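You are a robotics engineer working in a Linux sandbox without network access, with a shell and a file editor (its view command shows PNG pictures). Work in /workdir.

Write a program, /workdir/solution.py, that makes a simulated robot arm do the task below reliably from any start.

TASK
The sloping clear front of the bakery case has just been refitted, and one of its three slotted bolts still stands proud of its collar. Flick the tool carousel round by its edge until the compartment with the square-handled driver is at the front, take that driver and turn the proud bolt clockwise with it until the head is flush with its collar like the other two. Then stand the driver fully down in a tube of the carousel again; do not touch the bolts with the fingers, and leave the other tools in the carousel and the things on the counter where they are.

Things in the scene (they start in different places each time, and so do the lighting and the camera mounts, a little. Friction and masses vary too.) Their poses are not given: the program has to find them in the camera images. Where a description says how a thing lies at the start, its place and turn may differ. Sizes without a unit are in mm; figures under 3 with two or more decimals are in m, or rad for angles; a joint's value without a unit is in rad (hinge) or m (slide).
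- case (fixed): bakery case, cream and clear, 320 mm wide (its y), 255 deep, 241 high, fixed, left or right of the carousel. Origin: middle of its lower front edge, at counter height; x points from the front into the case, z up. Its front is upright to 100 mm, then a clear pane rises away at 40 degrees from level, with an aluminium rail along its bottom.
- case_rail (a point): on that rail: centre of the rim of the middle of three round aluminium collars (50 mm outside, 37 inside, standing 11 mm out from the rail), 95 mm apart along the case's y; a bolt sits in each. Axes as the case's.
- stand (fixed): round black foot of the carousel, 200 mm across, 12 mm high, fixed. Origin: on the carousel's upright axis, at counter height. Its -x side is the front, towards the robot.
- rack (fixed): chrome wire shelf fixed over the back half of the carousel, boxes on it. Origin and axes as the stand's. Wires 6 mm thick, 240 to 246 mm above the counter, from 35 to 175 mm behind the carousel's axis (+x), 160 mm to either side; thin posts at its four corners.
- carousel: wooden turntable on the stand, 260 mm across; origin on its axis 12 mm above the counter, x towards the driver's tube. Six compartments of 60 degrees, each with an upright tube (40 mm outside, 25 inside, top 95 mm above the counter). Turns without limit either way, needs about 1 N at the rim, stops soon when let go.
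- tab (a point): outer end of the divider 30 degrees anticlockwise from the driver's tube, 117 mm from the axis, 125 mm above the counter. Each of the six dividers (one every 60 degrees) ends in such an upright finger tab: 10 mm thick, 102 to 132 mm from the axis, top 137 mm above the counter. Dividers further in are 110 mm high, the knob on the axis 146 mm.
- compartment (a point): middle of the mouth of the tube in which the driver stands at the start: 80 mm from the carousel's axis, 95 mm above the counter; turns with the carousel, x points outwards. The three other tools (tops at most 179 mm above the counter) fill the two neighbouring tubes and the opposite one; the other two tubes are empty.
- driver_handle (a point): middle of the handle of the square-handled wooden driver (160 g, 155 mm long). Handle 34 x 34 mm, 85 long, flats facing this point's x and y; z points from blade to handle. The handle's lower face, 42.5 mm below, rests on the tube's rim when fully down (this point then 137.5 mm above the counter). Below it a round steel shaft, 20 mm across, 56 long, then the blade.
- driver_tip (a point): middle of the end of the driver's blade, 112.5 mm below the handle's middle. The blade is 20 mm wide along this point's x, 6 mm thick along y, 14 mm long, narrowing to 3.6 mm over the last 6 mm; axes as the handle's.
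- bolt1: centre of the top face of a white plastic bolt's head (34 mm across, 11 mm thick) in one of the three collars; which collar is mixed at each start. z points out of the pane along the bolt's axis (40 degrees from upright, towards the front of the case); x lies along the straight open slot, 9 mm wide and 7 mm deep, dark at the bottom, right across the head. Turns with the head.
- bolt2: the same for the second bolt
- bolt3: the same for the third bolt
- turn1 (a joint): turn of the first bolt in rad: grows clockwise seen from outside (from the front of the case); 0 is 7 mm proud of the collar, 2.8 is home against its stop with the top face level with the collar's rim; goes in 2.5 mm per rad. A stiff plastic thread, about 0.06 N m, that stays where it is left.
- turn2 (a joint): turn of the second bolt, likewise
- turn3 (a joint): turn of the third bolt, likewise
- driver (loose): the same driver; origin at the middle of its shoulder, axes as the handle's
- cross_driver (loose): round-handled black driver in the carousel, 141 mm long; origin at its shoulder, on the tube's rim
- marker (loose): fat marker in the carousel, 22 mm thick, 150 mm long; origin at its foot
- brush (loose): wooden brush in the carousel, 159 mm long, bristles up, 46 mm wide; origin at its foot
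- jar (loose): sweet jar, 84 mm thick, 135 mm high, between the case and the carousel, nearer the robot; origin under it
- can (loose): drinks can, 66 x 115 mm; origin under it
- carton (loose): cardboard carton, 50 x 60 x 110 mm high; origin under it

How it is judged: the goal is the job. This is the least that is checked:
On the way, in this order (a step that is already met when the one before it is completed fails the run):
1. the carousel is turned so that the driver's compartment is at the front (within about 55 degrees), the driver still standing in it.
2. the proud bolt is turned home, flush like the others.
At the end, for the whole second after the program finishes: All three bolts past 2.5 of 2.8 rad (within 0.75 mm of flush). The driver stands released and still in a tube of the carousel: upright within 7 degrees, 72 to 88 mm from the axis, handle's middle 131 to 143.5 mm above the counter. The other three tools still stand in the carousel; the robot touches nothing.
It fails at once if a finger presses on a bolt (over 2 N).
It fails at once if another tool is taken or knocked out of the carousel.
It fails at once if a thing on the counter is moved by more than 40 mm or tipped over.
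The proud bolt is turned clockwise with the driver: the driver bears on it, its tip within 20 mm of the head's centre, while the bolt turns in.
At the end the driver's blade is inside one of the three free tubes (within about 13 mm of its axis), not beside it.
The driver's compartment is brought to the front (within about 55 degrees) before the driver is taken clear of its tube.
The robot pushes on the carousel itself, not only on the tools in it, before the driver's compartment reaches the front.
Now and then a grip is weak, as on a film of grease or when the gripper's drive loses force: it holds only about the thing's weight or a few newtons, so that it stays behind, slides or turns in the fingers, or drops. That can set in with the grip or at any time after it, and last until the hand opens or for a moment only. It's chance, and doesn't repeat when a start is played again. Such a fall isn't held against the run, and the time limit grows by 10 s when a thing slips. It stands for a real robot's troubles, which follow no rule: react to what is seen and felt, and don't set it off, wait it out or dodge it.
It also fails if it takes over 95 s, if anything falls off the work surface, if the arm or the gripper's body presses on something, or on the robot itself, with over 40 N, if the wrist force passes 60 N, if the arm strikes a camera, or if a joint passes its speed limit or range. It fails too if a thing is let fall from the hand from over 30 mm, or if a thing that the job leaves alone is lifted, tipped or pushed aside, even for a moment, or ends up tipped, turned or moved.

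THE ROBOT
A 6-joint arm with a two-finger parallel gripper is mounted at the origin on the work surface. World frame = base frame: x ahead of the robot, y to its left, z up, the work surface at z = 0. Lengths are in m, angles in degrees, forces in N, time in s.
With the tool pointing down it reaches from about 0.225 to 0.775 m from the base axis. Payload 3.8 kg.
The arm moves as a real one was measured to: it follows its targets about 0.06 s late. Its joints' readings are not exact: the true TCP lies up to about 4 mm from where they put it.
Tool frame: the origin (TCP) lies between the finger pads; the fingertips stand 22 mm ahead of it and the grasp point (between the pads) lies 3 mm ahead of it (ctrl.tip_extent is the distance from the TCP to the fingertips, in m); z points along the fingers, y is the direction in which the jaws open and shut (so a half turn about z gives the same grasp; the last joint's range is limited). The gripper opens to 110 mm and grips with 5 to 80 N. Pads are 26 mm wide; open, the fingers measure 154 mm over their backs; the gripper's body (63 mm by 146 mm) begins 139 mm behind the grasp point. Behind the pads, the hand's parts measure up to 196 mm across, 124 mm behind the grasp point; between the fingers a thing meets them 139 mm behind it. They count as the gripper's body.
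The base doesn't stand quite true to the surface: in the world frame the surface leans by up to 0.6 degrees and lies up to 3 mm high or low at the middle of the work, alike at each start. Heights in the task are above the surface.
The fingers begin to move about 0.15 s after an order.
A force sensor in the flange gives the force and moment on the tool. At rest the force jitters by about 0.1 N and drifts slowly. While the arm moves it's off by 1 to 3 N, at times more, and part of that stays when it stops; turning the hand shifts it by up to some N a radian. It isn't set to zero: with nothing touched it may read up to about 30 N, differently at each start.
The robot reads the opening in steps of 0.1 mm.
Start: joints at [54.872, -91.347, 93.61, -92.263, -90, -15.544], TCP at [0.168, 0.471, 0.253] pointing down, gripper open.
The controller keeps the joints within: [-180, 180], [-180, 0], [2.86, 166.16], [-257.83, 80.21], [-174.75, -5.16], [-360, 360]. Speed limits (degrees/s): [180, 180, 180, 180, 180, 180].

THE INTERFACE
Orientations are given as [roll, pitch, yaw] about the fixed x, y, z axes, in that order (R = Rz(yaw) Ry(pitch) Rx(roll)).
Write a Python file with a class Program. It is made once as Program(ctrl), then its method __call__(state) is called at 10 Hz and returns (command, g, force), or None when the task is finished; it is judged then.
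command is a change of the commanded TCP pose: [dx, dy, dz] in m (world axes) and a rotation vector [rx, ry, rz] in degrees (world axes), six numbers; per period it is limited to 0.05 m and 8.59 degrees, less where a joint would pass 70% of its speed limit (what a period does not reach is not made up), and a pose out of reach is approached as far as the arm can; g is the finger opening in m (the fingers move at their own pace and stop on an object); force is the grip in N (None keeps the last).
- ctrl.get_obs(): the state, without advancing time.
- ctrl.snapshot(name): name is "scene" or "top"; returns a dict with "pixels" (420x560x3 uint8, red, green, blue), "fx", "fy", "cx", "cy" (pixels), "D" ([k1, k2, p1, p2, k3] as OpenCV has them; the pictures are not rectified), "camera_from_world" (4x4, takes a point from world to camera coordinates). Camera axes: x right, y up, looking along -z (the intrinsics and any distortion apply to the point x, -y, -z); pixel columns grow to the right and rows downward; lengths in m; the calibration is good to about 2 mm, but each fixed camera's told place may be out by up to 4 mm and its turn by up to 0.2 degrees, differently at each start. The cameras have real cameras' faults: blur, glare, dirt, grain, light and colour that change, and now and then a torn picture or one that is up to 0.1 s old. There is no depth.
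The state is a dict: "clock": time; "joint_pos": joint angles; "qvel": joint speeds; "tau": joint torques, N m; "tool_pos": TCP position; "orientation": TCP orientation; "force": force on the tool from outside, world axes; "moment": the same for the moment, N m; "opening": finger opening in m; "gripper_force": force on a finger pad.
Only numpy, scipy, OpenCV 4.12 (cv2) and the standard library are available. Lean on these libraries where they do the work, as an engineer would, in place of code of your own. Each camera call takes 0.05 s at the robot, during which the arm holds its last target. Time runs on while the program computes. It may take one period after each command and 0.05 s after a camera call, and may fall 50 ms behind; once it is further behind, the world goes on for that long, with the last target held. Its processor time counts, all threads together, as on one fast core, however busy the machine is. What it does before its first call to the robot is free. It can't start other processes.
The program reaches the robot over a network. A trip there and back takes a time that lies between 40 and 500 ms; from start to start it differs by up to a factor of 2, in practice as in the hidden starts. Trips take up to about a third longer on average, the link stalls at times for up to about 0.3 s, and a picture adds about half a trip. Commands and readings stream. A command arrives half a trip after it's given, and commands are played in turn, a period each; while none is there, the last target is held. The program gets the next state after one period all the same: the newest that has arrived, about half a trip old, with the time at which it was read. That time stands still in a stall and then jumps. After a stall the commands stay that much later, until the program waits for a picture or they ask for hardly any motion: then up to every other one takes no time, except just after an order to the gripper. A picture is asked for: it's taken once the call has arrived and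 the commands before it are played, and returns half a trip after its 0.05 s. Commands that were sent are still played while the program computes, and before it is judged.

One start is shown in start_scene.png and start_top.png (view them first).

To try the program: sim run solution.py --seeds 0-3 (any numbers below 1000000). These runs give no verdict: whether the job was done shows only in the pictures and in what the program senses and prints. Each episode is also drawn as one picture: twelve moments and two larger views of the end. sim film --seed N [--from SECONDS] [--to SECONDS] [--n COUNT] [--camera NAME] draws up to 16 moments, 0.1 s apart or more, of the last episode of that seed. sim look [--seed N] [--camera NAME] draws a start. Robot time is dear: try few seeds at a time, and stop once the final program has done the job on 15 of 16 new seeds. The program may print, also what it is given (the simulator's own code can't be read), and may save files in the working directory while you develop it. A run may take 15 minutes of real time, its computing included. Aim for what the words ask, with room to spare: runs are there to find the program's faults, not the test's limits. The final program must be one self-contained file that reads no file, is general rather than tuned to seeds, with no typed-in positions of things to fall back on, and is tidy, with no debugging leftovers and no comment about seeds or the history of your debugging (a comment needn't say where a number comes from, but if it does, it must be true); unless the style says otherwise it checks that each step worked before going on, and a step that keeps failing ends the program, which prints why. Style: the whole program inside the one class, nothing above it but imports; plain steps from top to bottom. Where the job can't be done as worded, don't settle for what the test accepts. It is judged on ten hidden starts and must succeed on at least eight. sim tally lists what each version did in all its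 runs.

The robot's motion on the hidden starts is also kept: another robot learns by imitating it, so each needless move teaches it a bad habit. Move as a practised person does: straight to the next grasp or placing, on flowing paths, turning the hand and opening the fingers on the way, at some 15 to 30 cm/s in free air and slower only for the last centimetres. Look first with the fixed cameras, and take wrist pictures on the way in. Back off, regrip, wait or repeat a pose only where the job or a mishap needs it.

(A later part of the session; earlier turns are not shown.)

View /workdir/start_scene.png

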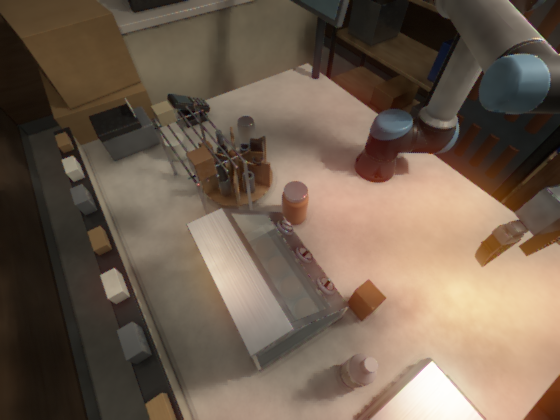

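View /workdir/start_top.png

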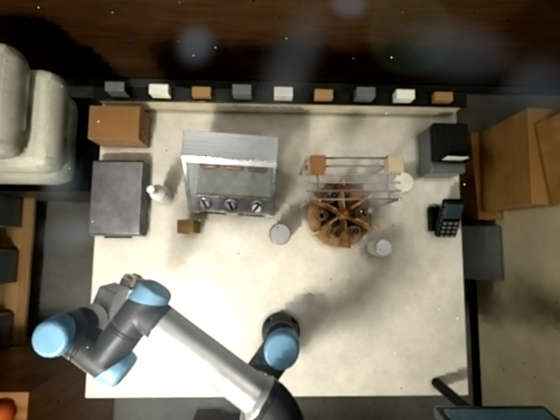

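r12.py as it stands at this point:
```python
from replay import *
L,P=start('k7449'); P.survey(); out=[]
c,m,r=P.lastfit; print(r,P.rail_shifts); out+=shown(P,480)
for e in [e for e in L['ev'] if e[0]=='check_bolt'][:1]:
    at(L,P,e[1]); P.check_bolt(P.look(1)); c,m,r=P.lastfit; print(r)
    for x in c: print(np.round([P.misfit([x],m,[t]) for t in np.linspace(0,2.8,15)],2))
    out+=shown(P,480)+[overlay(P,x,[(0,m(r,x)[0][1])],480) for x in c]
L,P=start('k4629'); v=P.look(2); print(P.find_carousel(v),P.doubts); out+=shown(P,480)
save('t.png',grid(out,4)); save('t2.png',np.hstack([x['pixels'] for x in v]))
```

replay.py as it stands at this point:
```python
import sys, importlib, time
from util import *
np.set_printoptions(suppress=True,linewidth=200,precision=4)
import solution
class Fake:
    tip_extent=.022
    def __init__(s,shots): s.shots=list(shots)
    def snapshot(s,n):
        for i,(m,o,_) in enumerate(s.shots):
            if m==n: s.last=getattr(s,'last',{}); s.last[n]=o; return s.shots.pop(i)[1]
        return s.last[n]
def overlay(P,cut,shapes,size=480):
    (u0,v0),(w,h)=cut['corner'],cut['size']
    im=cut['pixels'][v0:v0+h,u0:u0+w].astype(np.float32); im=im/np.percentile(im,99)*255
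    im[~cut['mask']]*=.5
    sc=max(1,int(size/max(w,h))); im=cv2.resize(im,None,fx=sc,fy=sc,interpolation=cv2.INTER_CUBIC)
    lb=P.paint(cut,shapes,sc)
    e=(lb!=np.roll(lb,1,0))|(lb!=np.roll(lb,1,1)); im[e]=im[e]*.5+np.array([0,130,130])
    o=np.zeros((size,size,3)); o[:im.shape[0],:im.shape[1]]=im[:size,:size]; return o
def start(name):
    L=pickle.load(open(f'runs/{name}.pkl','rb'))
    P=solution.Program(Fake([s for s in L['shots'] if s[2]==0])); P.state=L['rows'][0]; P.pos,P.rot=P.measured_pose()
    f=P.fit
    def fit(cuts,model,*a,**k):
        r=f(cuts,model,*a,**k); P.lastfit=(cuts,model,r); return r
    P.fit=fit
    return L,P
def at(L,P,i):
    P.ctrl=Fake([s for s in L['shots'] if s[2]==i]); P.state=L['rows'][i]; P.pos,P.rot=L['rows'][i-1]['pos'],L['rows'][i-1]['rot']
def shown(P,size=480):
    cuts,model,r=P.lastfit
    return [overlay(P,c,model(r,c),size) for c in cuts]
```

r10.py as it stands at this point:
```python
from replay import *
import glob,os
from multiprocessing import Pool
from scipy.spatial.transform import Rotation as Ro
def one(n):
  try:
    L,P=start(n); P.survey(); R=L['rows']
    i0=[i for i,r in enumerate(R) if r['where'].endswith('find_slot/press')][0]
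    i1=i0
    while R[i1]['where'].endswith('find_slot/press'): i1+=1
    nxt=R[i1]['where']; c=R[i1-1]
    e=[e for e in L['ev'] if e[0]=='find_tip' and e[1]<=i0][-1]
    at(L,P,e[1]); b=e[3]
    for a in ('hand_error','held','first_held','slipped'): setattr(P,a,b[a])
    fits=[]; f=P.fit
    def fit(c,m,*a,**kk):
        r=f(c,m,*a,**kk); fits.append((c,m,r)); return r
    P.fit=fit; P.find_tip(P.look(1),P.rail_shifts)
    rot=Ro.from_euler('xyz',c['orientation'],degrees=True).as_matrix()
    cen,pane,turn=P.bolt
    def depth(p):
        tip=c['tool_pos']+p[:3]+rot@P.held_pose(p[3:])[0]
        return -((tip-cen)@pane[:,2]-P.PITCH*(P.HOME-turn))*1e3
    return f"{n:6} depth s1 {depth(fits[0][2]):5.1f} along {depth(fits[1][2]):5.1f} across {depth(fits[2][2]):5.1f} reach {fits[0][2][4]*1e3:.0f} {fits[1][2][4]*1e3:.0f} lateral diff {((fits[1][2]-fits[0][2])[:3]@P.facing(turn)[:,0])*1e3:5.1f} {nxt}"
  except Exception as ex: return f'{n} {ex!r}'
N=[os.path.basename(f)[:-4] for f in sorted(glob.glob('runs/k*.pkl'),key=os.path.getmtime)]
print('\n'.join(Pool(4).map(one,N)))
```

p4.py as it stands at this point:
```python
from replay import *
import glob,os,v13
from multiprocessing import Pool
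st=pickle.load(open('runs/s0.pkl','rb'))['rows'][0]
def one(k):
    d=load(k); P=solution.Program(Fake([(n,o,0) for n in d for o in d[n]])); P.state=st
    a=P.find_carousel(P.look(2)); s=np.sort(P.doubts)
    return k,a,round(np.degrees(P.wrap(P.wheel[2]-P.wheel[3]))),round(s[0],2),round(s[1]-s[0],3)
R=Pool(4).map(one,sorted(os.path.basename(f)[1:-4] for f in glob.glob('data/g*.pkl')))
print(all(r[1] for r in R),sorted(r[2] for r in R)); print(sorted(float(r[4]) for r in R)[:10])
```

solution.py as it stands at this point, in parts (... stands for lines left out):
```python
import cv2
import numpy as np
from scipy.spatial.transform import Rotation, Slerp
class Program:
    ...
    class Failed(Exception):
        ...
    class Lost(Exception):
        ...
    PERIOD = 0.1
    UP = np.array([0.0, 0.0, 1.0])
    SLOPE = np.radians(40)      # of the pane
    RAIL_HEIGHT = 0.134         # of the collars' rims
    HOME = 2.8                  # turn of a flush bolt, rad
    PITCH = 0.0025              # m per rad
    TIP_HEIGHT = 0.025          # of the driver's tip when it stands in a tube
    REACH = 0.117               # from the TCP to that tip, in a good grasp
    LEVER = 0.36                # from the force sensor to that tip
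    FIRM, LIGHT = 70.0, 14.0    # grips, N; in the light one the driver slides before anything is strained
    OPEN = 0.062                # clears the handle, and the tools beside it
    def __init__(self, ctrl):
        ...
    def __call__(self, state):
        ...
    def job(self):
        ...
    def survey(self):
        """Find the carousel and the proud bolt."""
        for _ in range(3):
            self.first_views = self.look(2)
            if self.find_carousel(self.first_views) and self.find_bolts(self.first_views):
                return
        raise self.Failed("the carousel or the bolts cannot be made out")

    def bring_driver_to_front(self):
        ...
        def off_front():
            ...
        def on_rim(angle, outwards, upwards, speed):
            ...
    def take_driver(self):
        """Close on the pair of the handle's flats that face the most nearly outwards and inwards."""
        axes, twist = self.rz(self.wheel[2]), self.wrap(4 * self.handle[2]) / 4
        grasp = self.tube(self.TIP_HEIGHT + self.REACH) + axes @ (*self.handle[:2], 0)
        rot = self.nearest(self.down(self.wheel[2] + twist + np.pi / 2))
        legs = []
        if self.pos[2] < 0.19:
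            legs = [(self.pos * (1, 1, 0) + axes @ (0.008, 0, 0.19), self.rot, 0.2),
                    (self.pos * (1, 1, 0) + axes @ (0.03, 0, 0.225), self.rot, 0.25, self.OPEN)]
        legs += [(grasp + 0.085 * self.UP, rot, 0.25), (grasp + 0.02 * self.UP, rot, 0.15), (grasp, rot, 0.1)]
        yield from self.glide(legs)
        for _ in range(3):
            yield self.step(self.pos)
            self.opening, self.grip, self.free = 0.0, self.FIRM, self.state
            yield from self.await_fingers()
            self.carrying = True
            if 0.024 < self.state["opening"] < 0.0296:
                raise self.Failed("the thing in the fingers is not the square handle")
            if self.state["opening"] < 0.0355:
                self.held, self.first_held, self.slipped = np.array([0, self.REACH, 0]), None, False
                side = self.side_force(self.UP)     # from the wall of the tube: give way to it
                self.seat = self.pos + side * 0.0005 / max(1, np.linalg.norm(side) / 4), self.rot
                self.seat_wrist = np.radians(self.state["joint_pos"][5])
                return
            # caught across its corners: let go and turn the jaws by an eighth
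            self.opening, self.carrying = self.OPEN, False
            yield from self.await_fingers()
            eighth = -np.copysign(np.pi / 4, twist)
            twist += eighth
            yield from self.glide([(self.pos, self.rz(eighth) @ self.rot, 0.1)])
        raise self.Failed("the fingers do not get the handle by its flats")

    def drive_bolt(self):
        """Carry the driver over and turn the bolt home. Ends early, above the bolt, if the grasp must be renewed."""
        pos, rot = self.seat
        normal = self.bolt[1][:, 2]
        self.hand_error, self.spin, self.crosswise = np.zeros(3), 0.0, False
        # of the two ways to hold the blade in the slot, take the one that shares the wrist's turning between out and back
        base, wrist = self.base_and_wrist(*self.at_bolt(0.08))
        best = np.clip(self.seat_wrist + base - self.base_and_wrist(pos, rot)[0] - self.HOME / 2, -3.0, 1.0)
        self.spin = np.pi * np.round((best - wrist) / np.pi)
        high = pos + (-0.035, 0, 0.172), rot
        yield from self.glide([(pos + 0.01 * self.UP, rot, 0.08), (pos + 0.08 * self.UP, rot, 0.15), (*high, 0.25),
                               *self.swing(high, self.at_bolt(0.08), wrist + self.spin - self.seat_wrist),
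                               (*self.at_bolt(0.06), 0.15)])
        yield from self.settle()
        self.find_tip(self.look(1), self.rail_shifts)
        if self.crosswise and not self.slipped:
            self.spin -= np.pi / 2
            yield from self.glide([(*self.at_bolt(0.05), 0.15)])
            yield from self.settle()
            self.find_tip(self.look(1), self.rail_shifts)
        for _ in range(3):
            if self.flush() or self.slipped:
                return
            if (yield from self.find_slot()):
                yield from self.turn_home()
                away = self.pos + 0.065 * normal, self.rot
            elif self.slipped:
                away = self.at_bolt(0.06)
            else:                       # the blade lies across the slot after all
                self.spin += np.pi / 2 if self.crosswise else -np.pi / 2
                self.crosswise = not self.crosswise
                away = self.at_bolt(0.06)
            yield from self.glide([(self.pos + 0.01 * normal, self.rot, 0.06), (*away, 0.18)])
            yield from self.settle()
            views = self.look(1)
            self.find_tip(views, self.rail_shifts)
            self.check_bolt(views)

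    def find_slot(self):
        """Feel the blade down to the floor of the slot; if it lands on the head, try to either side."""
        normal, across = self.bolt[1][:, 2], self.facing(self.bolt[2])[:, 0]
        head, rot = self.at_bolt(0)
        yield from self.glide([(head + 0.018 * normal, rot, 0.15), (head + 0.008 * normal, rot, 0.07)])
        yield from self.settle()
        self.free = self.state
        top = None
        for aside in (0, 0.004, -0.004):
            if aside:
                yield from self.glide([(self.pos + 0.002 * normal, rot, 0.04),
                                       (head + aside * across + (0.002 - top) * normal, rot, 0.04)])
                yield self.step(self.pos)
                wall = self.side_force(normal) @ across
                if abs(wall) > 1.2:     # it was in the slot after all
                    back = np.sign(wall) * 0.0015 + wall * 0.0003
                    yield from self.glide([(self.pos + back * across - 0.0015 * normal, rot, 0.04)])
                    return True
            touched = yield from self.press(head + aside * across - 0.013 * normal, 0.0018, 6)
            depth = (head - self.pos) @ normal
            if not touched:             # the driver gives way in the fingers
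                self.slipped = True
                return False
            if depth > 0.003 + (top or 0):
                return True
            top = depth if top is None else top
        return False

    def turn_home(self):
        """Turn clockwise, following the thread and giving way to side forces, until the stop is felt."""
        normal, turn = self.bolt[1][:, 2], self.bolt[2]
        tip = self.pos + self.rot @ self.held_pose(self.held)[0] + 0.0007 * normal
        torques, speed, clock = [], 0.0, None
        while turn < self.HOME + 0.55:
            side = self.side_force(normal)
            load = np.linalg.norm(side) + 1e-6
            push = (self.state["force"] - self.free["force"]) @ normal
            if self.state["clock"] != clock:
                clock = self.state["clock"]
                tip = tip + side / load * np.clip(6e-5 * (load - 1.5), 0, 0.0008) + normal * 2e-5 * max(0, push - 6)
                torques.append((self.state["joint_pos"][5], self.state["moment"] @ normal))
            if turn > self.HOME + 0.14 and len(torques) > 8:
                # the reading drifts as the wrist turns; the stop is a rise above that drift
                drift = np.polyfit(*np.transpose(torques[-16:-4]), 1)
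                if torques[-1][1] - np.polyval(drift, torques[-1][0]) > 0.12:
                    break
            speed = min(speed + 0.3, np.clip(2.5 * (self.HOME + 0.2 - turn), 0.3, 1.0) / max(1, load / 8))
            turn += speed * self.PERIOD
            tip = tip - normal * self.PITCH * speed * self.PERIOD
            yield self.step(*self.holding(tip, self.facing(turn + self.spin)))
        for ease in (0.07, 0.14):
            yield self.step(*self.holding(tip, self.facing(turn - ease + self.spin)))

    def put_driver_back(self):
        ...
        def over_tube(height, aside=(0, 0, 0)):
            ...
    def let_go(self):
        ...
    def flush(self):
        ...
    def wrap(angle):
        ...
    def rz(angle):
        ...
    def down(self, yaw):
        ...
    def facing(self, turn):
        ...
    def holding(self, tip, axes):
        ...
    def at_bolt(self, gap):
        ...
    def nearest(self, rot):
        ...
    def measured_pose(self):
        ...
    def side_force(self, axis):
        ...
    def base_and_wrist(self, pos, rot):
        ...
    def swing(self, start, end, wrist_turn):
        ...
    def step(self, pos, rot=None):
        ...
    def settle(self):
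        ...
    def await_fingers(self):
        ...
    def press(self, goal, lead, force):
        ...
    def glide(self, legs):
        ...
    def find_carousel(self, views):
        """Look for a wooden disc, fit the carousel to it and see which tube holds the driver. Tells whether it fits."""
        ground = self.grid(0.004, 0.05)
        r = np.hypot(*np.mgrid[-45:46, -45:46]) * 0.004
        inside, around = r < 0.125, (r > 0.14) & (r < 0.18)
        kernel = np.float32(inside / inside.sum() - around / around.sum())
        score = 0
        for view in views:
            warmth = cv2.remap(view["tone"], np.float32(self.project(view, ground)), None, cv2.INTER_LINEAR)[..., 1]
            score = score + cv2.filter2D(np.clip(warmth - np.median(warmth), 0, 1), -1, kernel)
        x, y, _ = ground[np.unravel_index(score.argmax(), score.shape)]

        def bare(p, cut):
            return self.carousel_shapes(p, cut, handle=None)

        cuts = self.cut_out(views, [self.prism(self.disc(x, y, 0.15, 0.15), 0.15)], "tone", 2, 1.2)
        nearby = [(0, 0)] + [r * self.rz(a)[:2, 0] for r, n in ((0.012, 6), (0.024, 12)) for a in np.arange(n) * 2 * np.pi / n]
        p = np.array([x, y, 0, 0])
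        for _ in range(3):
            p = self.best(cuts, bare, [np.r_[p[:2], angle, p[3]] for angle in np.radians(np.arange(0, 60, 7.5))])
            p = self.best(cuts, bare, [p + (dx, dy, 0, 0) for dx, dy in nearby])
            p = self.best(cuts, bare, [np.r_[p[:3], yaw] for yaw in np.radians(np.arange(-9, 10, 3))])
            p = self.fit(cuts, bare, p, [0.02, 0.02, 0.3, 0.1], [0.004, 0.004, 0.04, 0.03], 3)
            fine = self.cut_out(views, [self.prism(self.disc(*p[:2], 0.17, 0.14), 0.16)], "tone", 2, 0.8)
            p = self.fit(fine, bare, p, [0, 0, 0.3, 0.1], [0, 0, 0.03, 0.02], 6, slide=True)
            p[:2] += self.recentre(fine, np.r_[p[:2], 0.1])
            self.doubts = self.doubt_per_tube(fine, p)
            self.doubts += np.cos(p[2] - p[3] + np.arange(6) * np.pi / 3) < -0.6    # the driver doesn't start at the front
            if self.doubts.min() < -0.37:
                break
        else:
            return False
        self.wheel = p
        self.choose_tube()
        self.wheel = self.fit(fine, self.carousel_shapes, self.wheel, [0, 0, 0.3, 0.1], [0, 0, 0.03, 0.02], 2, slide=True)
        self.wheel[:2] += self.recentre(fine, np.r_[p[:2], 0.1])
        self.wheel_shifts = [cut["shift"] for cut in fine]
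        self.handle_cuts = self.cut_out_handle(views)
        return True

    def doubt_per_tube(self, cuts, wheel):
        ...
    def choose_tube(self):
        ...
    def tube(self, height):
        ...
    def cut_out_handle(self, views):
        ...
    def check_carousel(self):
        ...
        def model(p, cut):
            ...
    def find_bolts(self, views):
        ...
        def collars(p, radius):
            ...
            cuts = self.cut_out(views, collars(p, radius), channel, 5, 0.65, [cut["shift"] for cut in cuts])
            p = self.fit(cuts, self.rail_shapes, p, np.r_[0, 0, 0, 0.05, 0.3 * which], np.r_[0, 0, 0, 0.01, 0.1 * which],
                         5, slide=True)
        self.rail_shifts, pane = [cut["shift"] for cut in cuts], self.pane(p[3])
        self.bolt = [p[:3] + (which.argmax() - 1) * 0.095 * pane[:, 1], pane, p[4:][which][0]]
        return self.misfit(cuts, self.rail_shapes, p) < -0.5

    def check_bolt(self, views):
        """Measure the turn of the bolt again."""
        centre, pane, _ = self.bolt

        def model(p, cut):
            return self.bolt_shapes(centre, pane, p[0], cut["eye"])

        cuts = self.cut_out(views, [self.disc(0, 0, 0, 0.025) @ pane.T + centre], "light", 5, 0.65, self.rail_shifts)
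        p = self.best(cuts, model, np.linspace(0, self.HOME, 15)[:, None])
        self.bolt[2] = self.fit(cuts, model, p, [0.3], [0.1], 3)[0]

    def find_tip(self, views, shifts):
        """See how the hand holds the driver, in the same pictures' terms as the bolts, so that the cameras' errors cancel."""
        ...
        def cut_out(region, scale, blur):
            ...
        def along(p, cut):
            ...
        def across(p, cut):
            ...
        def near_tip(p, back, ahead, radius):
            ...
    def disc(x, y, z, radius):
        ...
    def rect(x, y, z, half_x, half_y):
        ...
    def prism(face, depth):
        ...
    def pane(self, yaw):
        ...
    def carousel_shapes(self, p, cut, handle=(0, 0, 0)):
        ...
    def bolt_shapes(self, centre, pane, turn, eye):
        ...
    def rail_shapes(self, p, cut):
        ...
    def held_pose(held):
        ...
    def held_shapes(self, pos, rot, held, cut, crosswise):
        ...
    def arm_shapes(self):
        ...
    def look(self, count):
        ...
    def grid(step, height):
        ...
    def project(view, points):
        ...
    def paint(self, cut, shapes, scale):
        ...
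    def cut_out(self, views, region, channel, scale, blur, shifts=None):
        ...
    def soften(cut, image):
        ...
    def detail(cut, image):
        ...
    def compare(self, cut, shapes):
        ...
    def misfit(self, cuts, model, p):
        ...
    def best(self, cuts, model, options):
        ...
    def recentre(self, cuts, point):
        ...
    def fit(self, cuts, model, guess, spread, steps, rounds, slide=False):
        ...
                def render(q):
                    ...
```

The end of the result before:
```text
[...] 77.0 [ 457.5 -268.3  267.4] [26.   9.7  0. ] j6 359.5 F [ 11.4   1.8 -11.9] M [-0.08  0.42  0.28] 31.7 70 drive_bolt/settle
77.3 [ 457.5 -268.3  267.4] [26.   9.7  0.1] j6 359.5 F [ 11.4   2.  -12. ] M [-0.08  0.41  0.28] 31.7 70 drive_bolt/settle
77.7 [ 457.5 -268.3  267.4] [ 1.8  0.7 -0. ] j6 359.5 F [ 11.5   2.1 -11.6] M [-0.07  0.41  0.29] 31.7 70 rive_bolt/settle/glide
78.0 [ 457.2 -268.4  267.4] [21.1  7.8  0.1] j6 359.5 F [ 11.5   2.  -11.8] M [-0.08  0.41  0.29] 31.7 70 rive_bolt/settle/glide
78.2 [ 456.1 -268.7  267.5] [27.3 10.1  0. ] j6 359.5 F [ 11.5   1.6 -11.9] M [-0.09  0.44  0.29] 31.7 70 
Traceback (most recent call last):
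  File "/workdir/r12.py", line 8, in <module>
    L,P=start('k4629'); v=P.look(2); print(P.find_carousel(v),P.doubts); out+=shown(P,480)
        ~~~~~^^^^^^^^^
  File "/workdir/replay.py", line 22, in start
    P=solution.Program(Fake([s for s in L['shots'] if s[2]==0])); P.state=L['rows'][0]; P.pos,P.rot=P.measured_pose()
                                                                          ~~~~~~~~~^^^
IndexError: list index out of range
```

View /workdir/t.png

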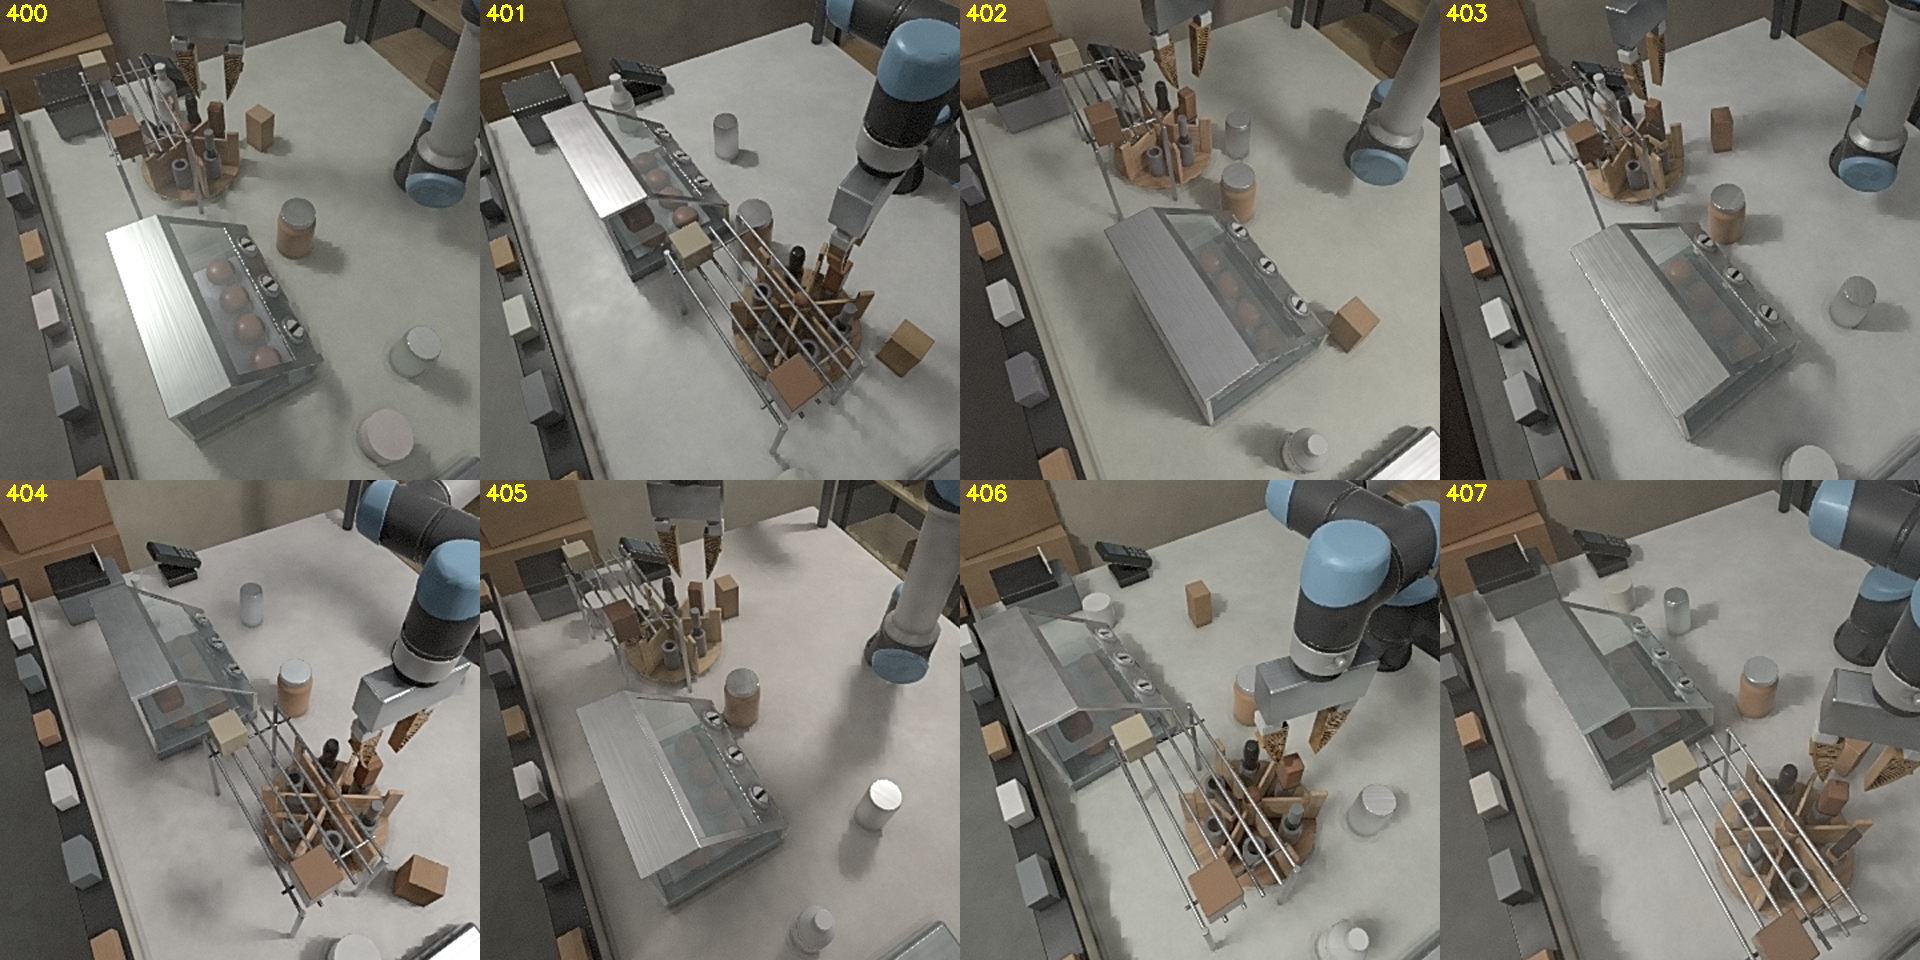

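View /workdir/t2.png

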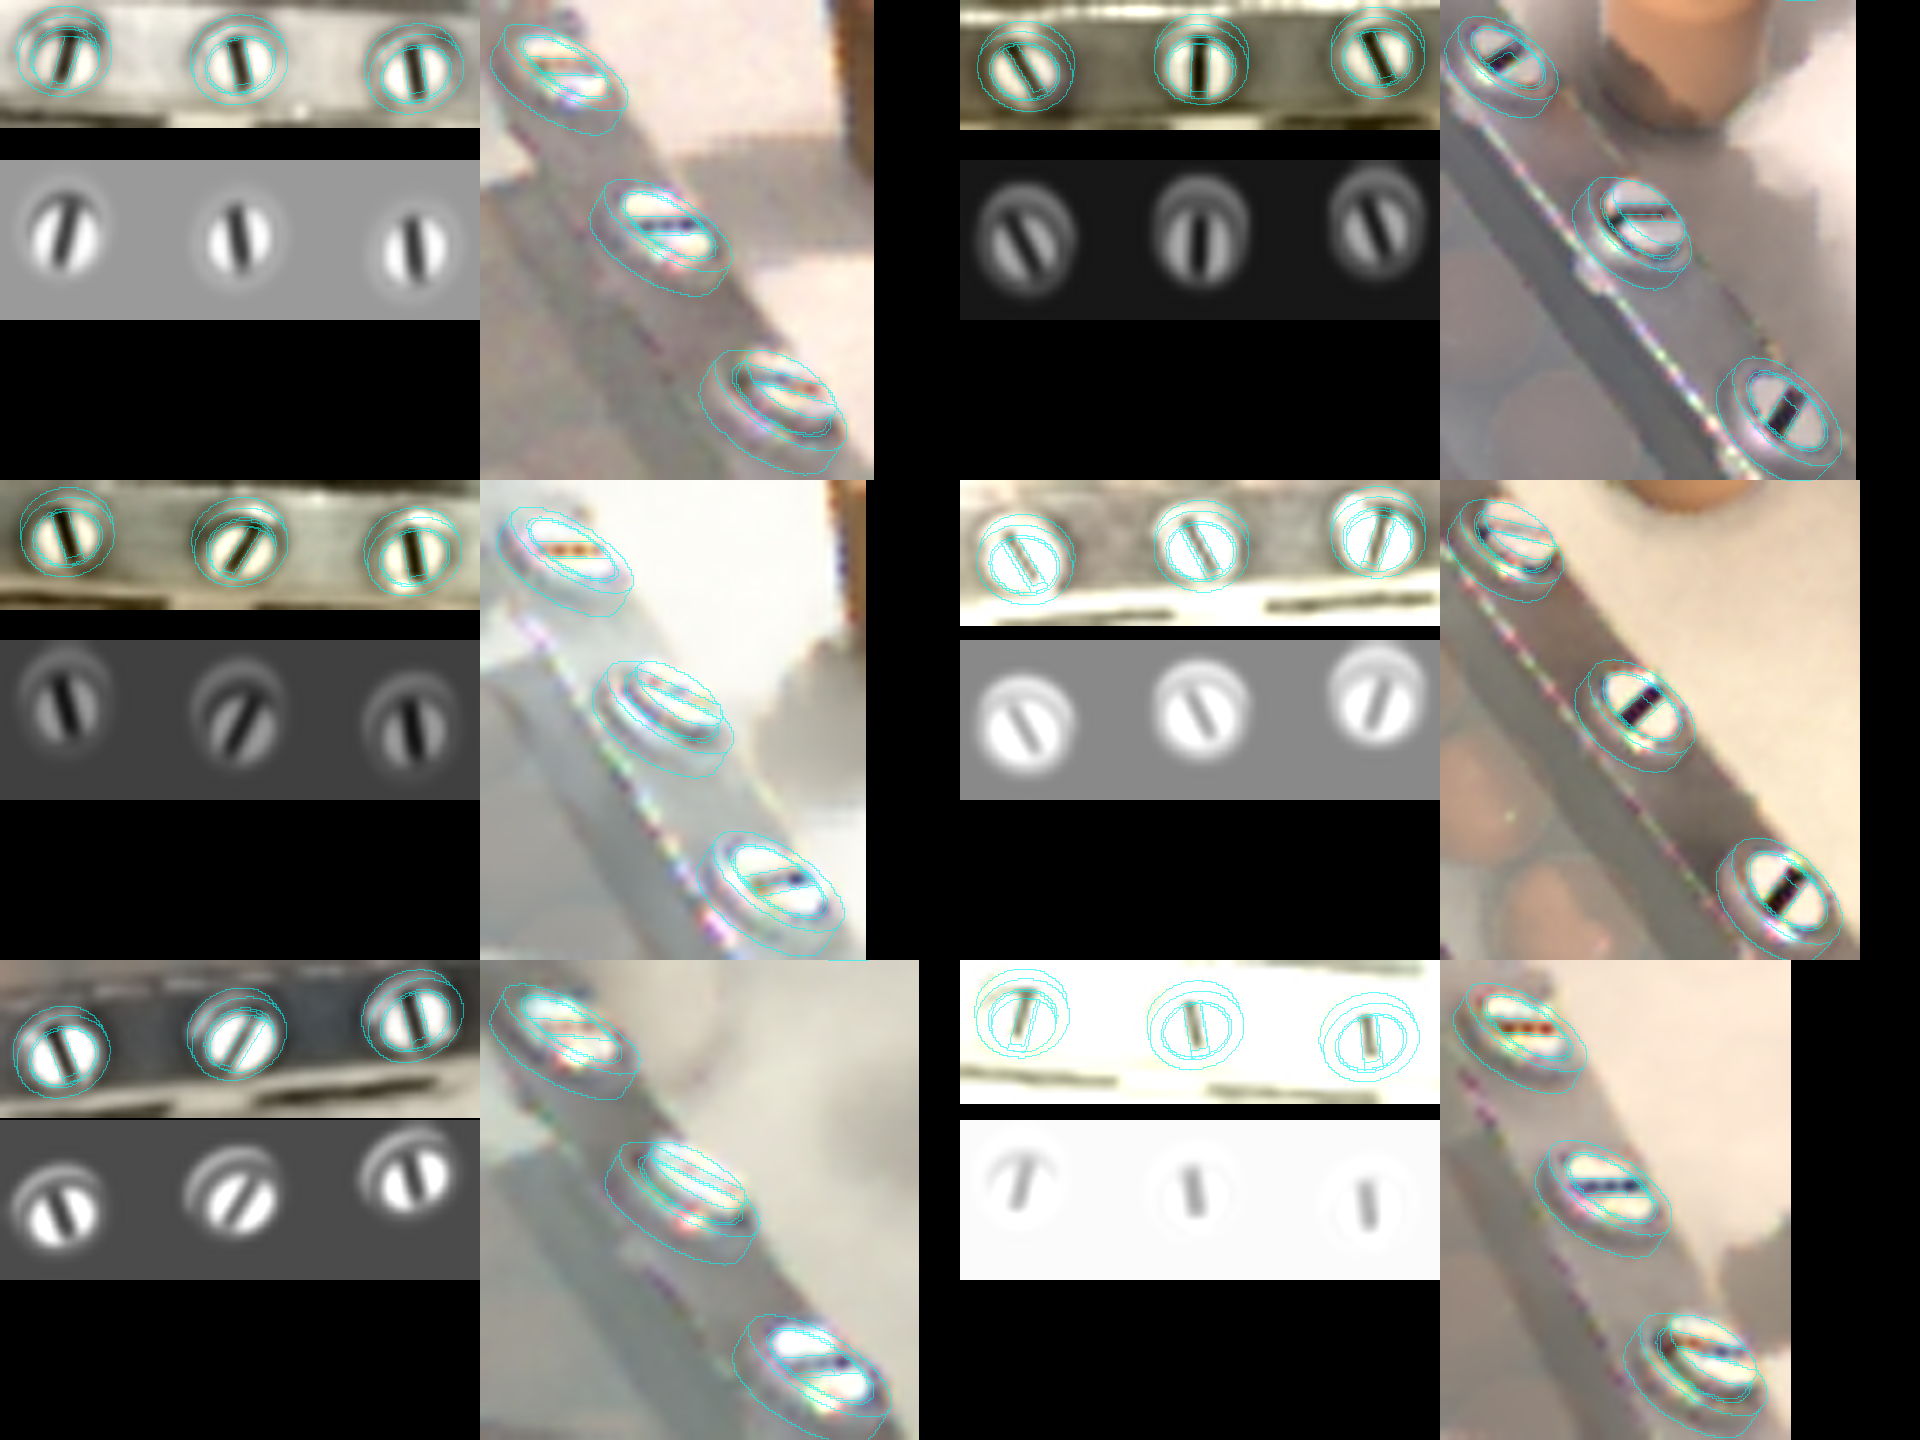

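```bash
cd /workdir && sed -i "s/P.state=L\['rows'\]\[0\];/P.state=(L['rows'] or pickle.load(open('runs\/s0.pkl','rb'))['rows'])[0];/" replay.py && python r12.py
```

```text
[ 0.6023 -0.2597  0.134   0.0807  2.8     0.1782  2.8   ] [array([ 0.2916, -0.3582]), array([-0.2393, -0.2541])]
[-0.0245]
[-0.09 -0.05 -0.03 -0.01 -0.04 -0.06 -0.06 -0.05 -0.02 -0.03 -0.02 -0.05 -0.1  -0.14 -0.18]
[-0.28 -0.25 -0.18 -0.12 -0.08 -0.07 -0.06 -0.06 -0.06 -0.06 -0.09 -0.13 -0.1  -0.11 -0.16]
False [0.0151 0.0057 1.0133 1.0077 0.0152 0.0096]
```

View /workdir/t.png

View /workdir/t2.png

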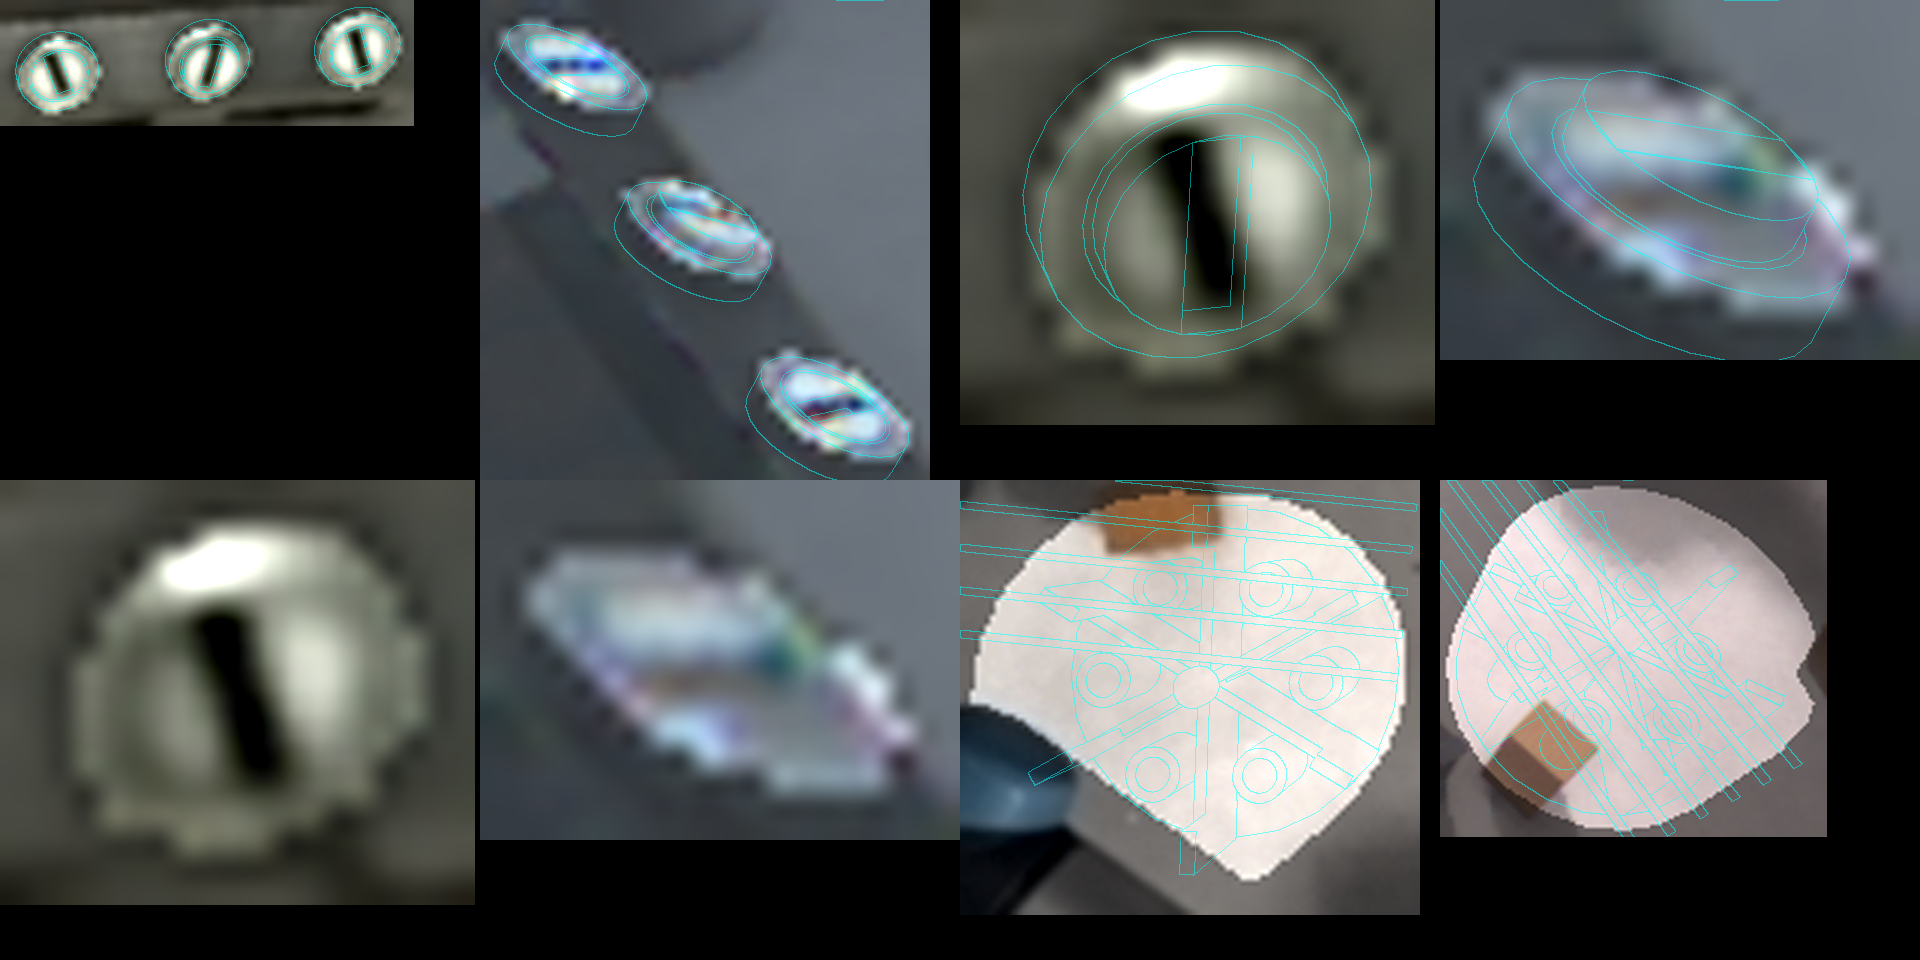

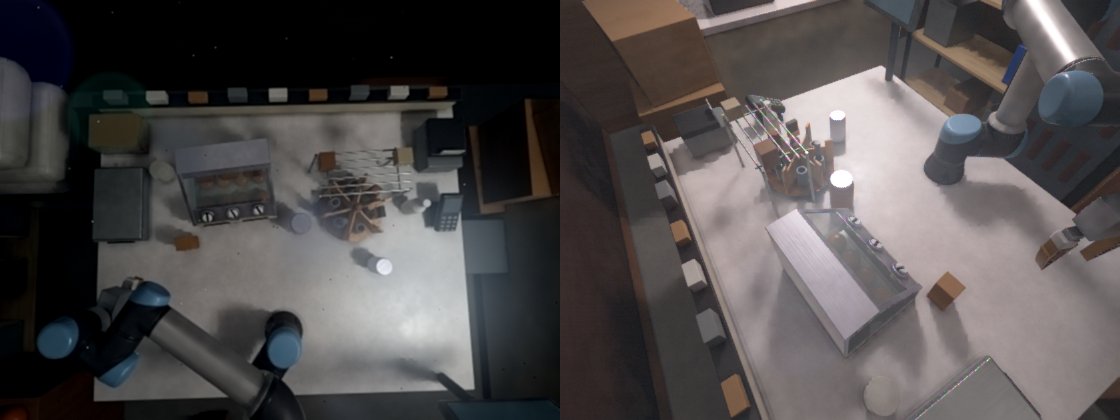

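```bash
cd /workdir && cat > r13.py <<'E'
from replay import *
import glob,os
from multiprocessing import Pool
V=[(ch,rad) for ch in ('light','grey','tone') for rad in (0.025,0.017,0.014)]
def one(n):
  try:
    L,P=start(n); P.survey(); centre,pane,t0=P.bolt; o=[]
    def model(p,cut): return P.bolt_shapes(centre,pane,p[0],cut['eye'])
    for e in ([e for e in L['ev'] if e[0]=='find_tip'][0],[e for e in L['ev'] if e[0]=='check_bolt'][-1]):
        at(L,P,e[1]); v=P.look(1); row=[]
        for ch,rad in V:
            c=P.cut_out(v,[P.disc(0,0,0,rad)@pane.T+centre],ch,5,.65,P.rail_shifts)
            m=[P.misfit(c,model,[t]) for t in np.linspace(t0,2.8,12)]
            row.append(min(m[:-2])-m[-1])
        o.append(row)
    return n,np.array(o,float)
  except Exception as ex: return None
N=[os.path.basename(f)[:-4] for f in sorted(glob.glob('runs/k*.pkl'),key=os.path.getmtime)]
R=[r for r in Pool(4).map(one,N) if r]
A=np.array([r[1] for r in R])
for i,v in enumerate(V): print(v,'proud',np.sort(A[:,0,i])[-5:].round(2),'home',np.sort(A[:,1,i])[:5].round(2),'415',A[[r[0] for r in R].index('k7449'),:,i].round(2))
E
python r13.py; cat > p5.py <<'E'
from replay import *
import glob,os
from multiprocessing import Pool
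st=pickle.load(open('runs/s0.pkl','rb'))['rows'][0]
def get(k):
    if k[0]=='k': return start(k)[1]
    d=load(k); P=solution.Program(Fake([(n,o,0) for n in d for o in d[n]])); P.state=st; return P
K=[os.path.basename(f)[:-4] for f in glob.glob('runs/k*.pkl')]+sorted(os.path.basename(f)[1:-4] for f in glob.glob('data/g*.pkl'))
def one(k):
    P=get(k); views=P.look(2); ok=P.find_carousel(views); ground=P.grid(.004,.05)
    true=P.wheel[:2] if ok else None
    r=np.hypot(*np.mgrid[-45:46,-45:46])*.004; inside,around=r<.125,(r>.14)&(r<.18)
    kernel=np.float32(inside/inside.sum()-around/around.sum()); o=[]
    for mode in range(5):
        score=0
        for v in views:
            t=cv2.remap(v['tone'],np.float32(P.project(v,ground)),None,cv2.INTER_LINEAR); w=t[...,1]-np.median(t[...,1])
            g=t[...,0]; e=np.abs(g-cv2.GaussianBlur(g,(0,0),2))
            f=[np.clip(w,0,1),np.clip(w,0,.5)*2,np.clip(w,0,.25)*4,np.clip(w,0,.5)*2+np.clip(e*10,0,1),np.clip(w,0,.5)*2+2*np.clip(e*10,0,1)][mode]
            score=score+cv2.filter2D(f,-1,kernel)
        p=ground[np.unravel_index(score.argmax(),score.shape)][:2]
        if true is None: print(k,mode,p); o.append((np.nan,np.nan)); continue
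        d=np.linalg.norm(ground[...,:2]-true,axis=2)
        o.append((np.linalg.norm(p-true)*1e3,score[d>.1].max()/score[d<.05].max()))
    return o
if __name__=='__main__':
    A=np.array(Pool(4).map(one,K))
    for m in range(5): print(m,'err',np.nanmedian(A[:,m,0]).round(),np.sort(np.nan_to_num(A[:,m,0]))[-5:].round(),'rival',np.sort(np.nan_to_num(A[:,m,1]))[-5:].round(2))
E
python p5.py
```

```text
('light', 0.025) proud [-0.46 -0.44 -0.38 -0.36 -0.17] home [0.05 0.17 0.17 0.17 0.24] 415 [-0.17  0.05]
('light', 0.017) proud [-0.79 -0.7  -0.5  -0.42 -0.33] home [0.2  0.3  0.31 0.32 0.34] 415 [-0.42  0.31]
('light', 0.014) proud [0. 0. 0. 0. 0.] home [0. 0. 0. 0. 0.] 415 [0. 0.]
('grey', 0.025) proud [-0.55 -0.54 -0.5  -0.5  -0.46] home [0.2  0.22 0.23 0.33 0.43] 415 [-0.46  0.23]
('grey', 0.017) proud [-0.82 -0.77 -0.74 -0.62 -0.46] home [0.35 0.4  0.48 0.51 0.52] 415 [-0.82  0.51]
('grey', 0.014) proud [0. 0. 0. 0. 0.] home [0. 0. 0. 0. 0.] 415 [0. 0.]
('tone', 0.025) proud [-0.43 -0.4  -0.37 -0.35 -0.21] home [0.24 0.24 0.29 0.33 0.34] 415 [-0.49  0.37]
('tone', 0.017) proud [-0.67 -0.64 -0.54 -0.53 -0.35] home [0.39 0.44 0.44 0.47 0.48] 415 [-0.78  0.52]
('tone', 0.014) proud [0. 0. 0. 0. 0.] home [0. 0. 0. 0. 0.] 415 [0. 0.]
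k4629 0 [0.25  0.374]
k4629 1 [0.25  0.374]
k4629 2 [ 0.474 -0.294]
k4629 3 [ 0.494 -0.338]
k4629 4 [ 0.494 -0.338]
0 err 8.0 [18. 18. 20. 20. 21.] rival [0.56 0.63 0.63 0.71 0.8 ]
1 err 8.0 [18. 18. 20. 21. 21.] rival [0.62 0.62 0.64 0.75 0.77]
2 err 10.0 [ 23.  24.  25.  29. 418.] rival [0.78 0.78 0.81 0.87 1.05]
3 err 8.0 [19. 19. 21. 22. 24.] rival [0.63 0.65 0.66 0.68 0.81]
4 err 10.0 [21. 22. 24. 25. 28.] rival [0.72 0.75 0.81 0.84 0.87]
```

```bash
cd /workdir && cp solution.py v17.py && python - <<'E'
s=open('solution.py').read()
def r(a,b):
    global s
    assert s.count(a)==1,a
    s=s.replace(a,b)
r('''        """Look for a wooden disc, fit the carousel to it and see which tube holds the driver. Tells whether it fits."""
''','''        """Try the carousel at the places that look most like a wooden disc full of edges. Tells whether it is found."""
''')
r('''            warmth = cv2.remap(view["tone"], np.float32(self.project(view, ground)), None, cv2.INTER_LINEAR)[..., 1]
            score = score + cv2.filter2D(np.clip(warmth - np.median(warmth), 0, 1), -1, kernel)
        x, y, _ = ground[np.unravel_index(score.argmax(), score.shape)]

''','''            grey, warmth, _ = cv2.split(cv2.remap(view["tone"], np.float32(self.project(view, ground)), None, cv2.INTER_LINEAR))
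            edges = np.abs(grey - cv2.GaussianBlur(grey, (0, 0), 2))
            score = score + cv2.filter2D(np.clip(2 * (warmth - np.median(warmth)), 0, 1) + np.clip(10 * edges, 0, 1), -1, kernel)
        for _ in range(3):
            place = ground[np.unravel_index(score.argmax(), score.shape)]
            if self.fit_carousel(views, *place[:2]):
                return True
            score[np.linalg.norm(ground - place, axis=2) < 0.08] = score.min()
        return False

    def fit_carousel(self, views, x, y):
        """Fit the carousel near this place and see which tube holds the driver. Tells whether it fits."""
''')
r('''[self.disc(0, 0, 0, 0.025) @ pane.T + centre], "light", 5, 0.65, self.rail_shifts)''','''[self.disc(0, 0, 0, 0.019) @ pane.T + centre], "grey", 5, 0.65, self.rail_shifts)''')
r('''        """Measure the turn of the bolt again."""
        centre, pane, _ = self.bolt
''','''        """Measure how far the bolt has turned on."""
        centre, pane, turn = self.bolt
''')
r("np.linspace(0, self.HOME, 15)[:, None]","np.linspace(turn, self.HOME, 15)[:, None]")
r('''        for _ in range(3):
            if self.flush() or self.slipped:
                return
            if (yield from self.find_slot()):
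                yield from self.turn_home()
''','''        unwind = []
        for _ in range(3):
            if self.flush() or self.slipped:
                return
            turn = self.bolt[2]
            if (yield from self.find_slot(unwind)):
                turn = yield from self.turn_home()
''')
r('''            self.check_bolt(views)
''','''            self.check_bolt(views)
            unwind = [(self.pos, self.rot @ self.rz((self.bolt[2] - turn) / 2), 0.15)]
''')
r("def find_slot(self):","def find_slot(self, legs):")
r("self.glide([(head + 0.018 * normal","self.glide(legs + [(head + 0.018 * normal")
r('''giving way to side forces, until the stop is felt."""''','''giving way to side forces, until the stop is felt. Tells how far."""''')
r('''self.facing(turn - ease + self.spin)))
''','''self.facing(turn - ease + self.spin)))
        return turn - ease
''')
open('solution.py','w').write(s)
E
cat > p6.py <<'E'
from p5 import *
def two(k):
    P=get(k); v=P.look(2); t=time.process_time(); a=P.find_carousel(v); t=time.process_time()-t
    if not a: return k,a,P.doubts
    m=[]; f=P.misfit
    def mis(*a): m.append(f(*a)); return m[-1]
    P.misfit=mis
    b=P.find_bolts(v); s=np.sort(P.doubts); c,pane,turn=P.bolt
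    px=[int(x['mask'].sum()) for x in P.cut_out(v,[P.disc(0,0,0,.019)@pane.T+c],'grey',5,.65,P.rail_shifts)]
    return k,a,bool(b),round(t,1),round(float(s[0]),2),round(float(s[1]-s[0]),3),round(float(m[-1]),2),round(np.degrees(P.wrap(P.wheel[2]-P.wheel[3]))),round(turn,2),px
R=Pool(4).map(two,K)
print([r for r in R if not r[1] or not r[2]]); R=[r for r in R if r[1]]
for name,i in (('fit',4),('bolts',6),('time',3)): print(name,[(r[0],r[i]) for r in sorted(R,key=lambda r:-r[i])[:7]])
print('margin',[(r[0],r[5],r[7]) for r in sorted(R,key=lambda r:r[5])[:6]]); print('angles',min(r[7] for r in R),max(r[7] for r in R),'px',min(r[9][0] for r in R),min(r[9][1] for r in R)); print([r for r in R if r[0]=='k4629'],len(R))
E
python p6.py; sed -i 's/(0.025,0.017,0.014)/(0.019,)/' r13.py; python r13.py
```

```text
[]
fit [('x36556', -0.41), ('x46793', -0.44), ('x9174', -0.48), ('k2149', -0.51), ('k714', -0.51), ('k220', -0.52), ('k7984', -0.52)]
bolts [('x42182', -0.84), ('x8503', -0.95), ('x43942', -1.07), ('x36556', -1.1), ('x6749', -1.15), ('x3188', -1.18), ('k714', -1.2)]
time [('x3450', 1.5), ('x46471', 1.4), ('0', 1.3), ('x10243', 1.3), ('x14387', 1.3), ('x17277', 1.3), ('x32419', 1.3)]
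margin [('x3188', 0.012, -47), ('x8324', 0.016, 15), ('x12237', 0.02, -51), ('x9174', 0.023, 55), ('x26642', 0.024, -28), ('x32419', 0.024, 19)]
angles -52 57 px 78 42
[('k4629', True, True, 1.1, -0.56, 0.061, -2.27, -50, np.float64(0.12), [82, 95])] 89
('light', 0.019) proud [-0.69 -0.62 -0.6  -0.54 -0.41] home [0.21 0.24 0.29 0.33 0.5 ] 415 [-0.41  0.21]
('grey', 0.019) proud [-0.8  -0.78 -0.76 -0.74 -0.73] home [0.31 0.34 0.47 0.58 0.68] 415 [-0.81  0.47]
('tone', 0.019) proud [-0.58 -0.54 -0.49 -0.46 -0.29] home [0.32 0.39 0.45 0.49 0.5 ] 415 [-0.67  0.53]
```

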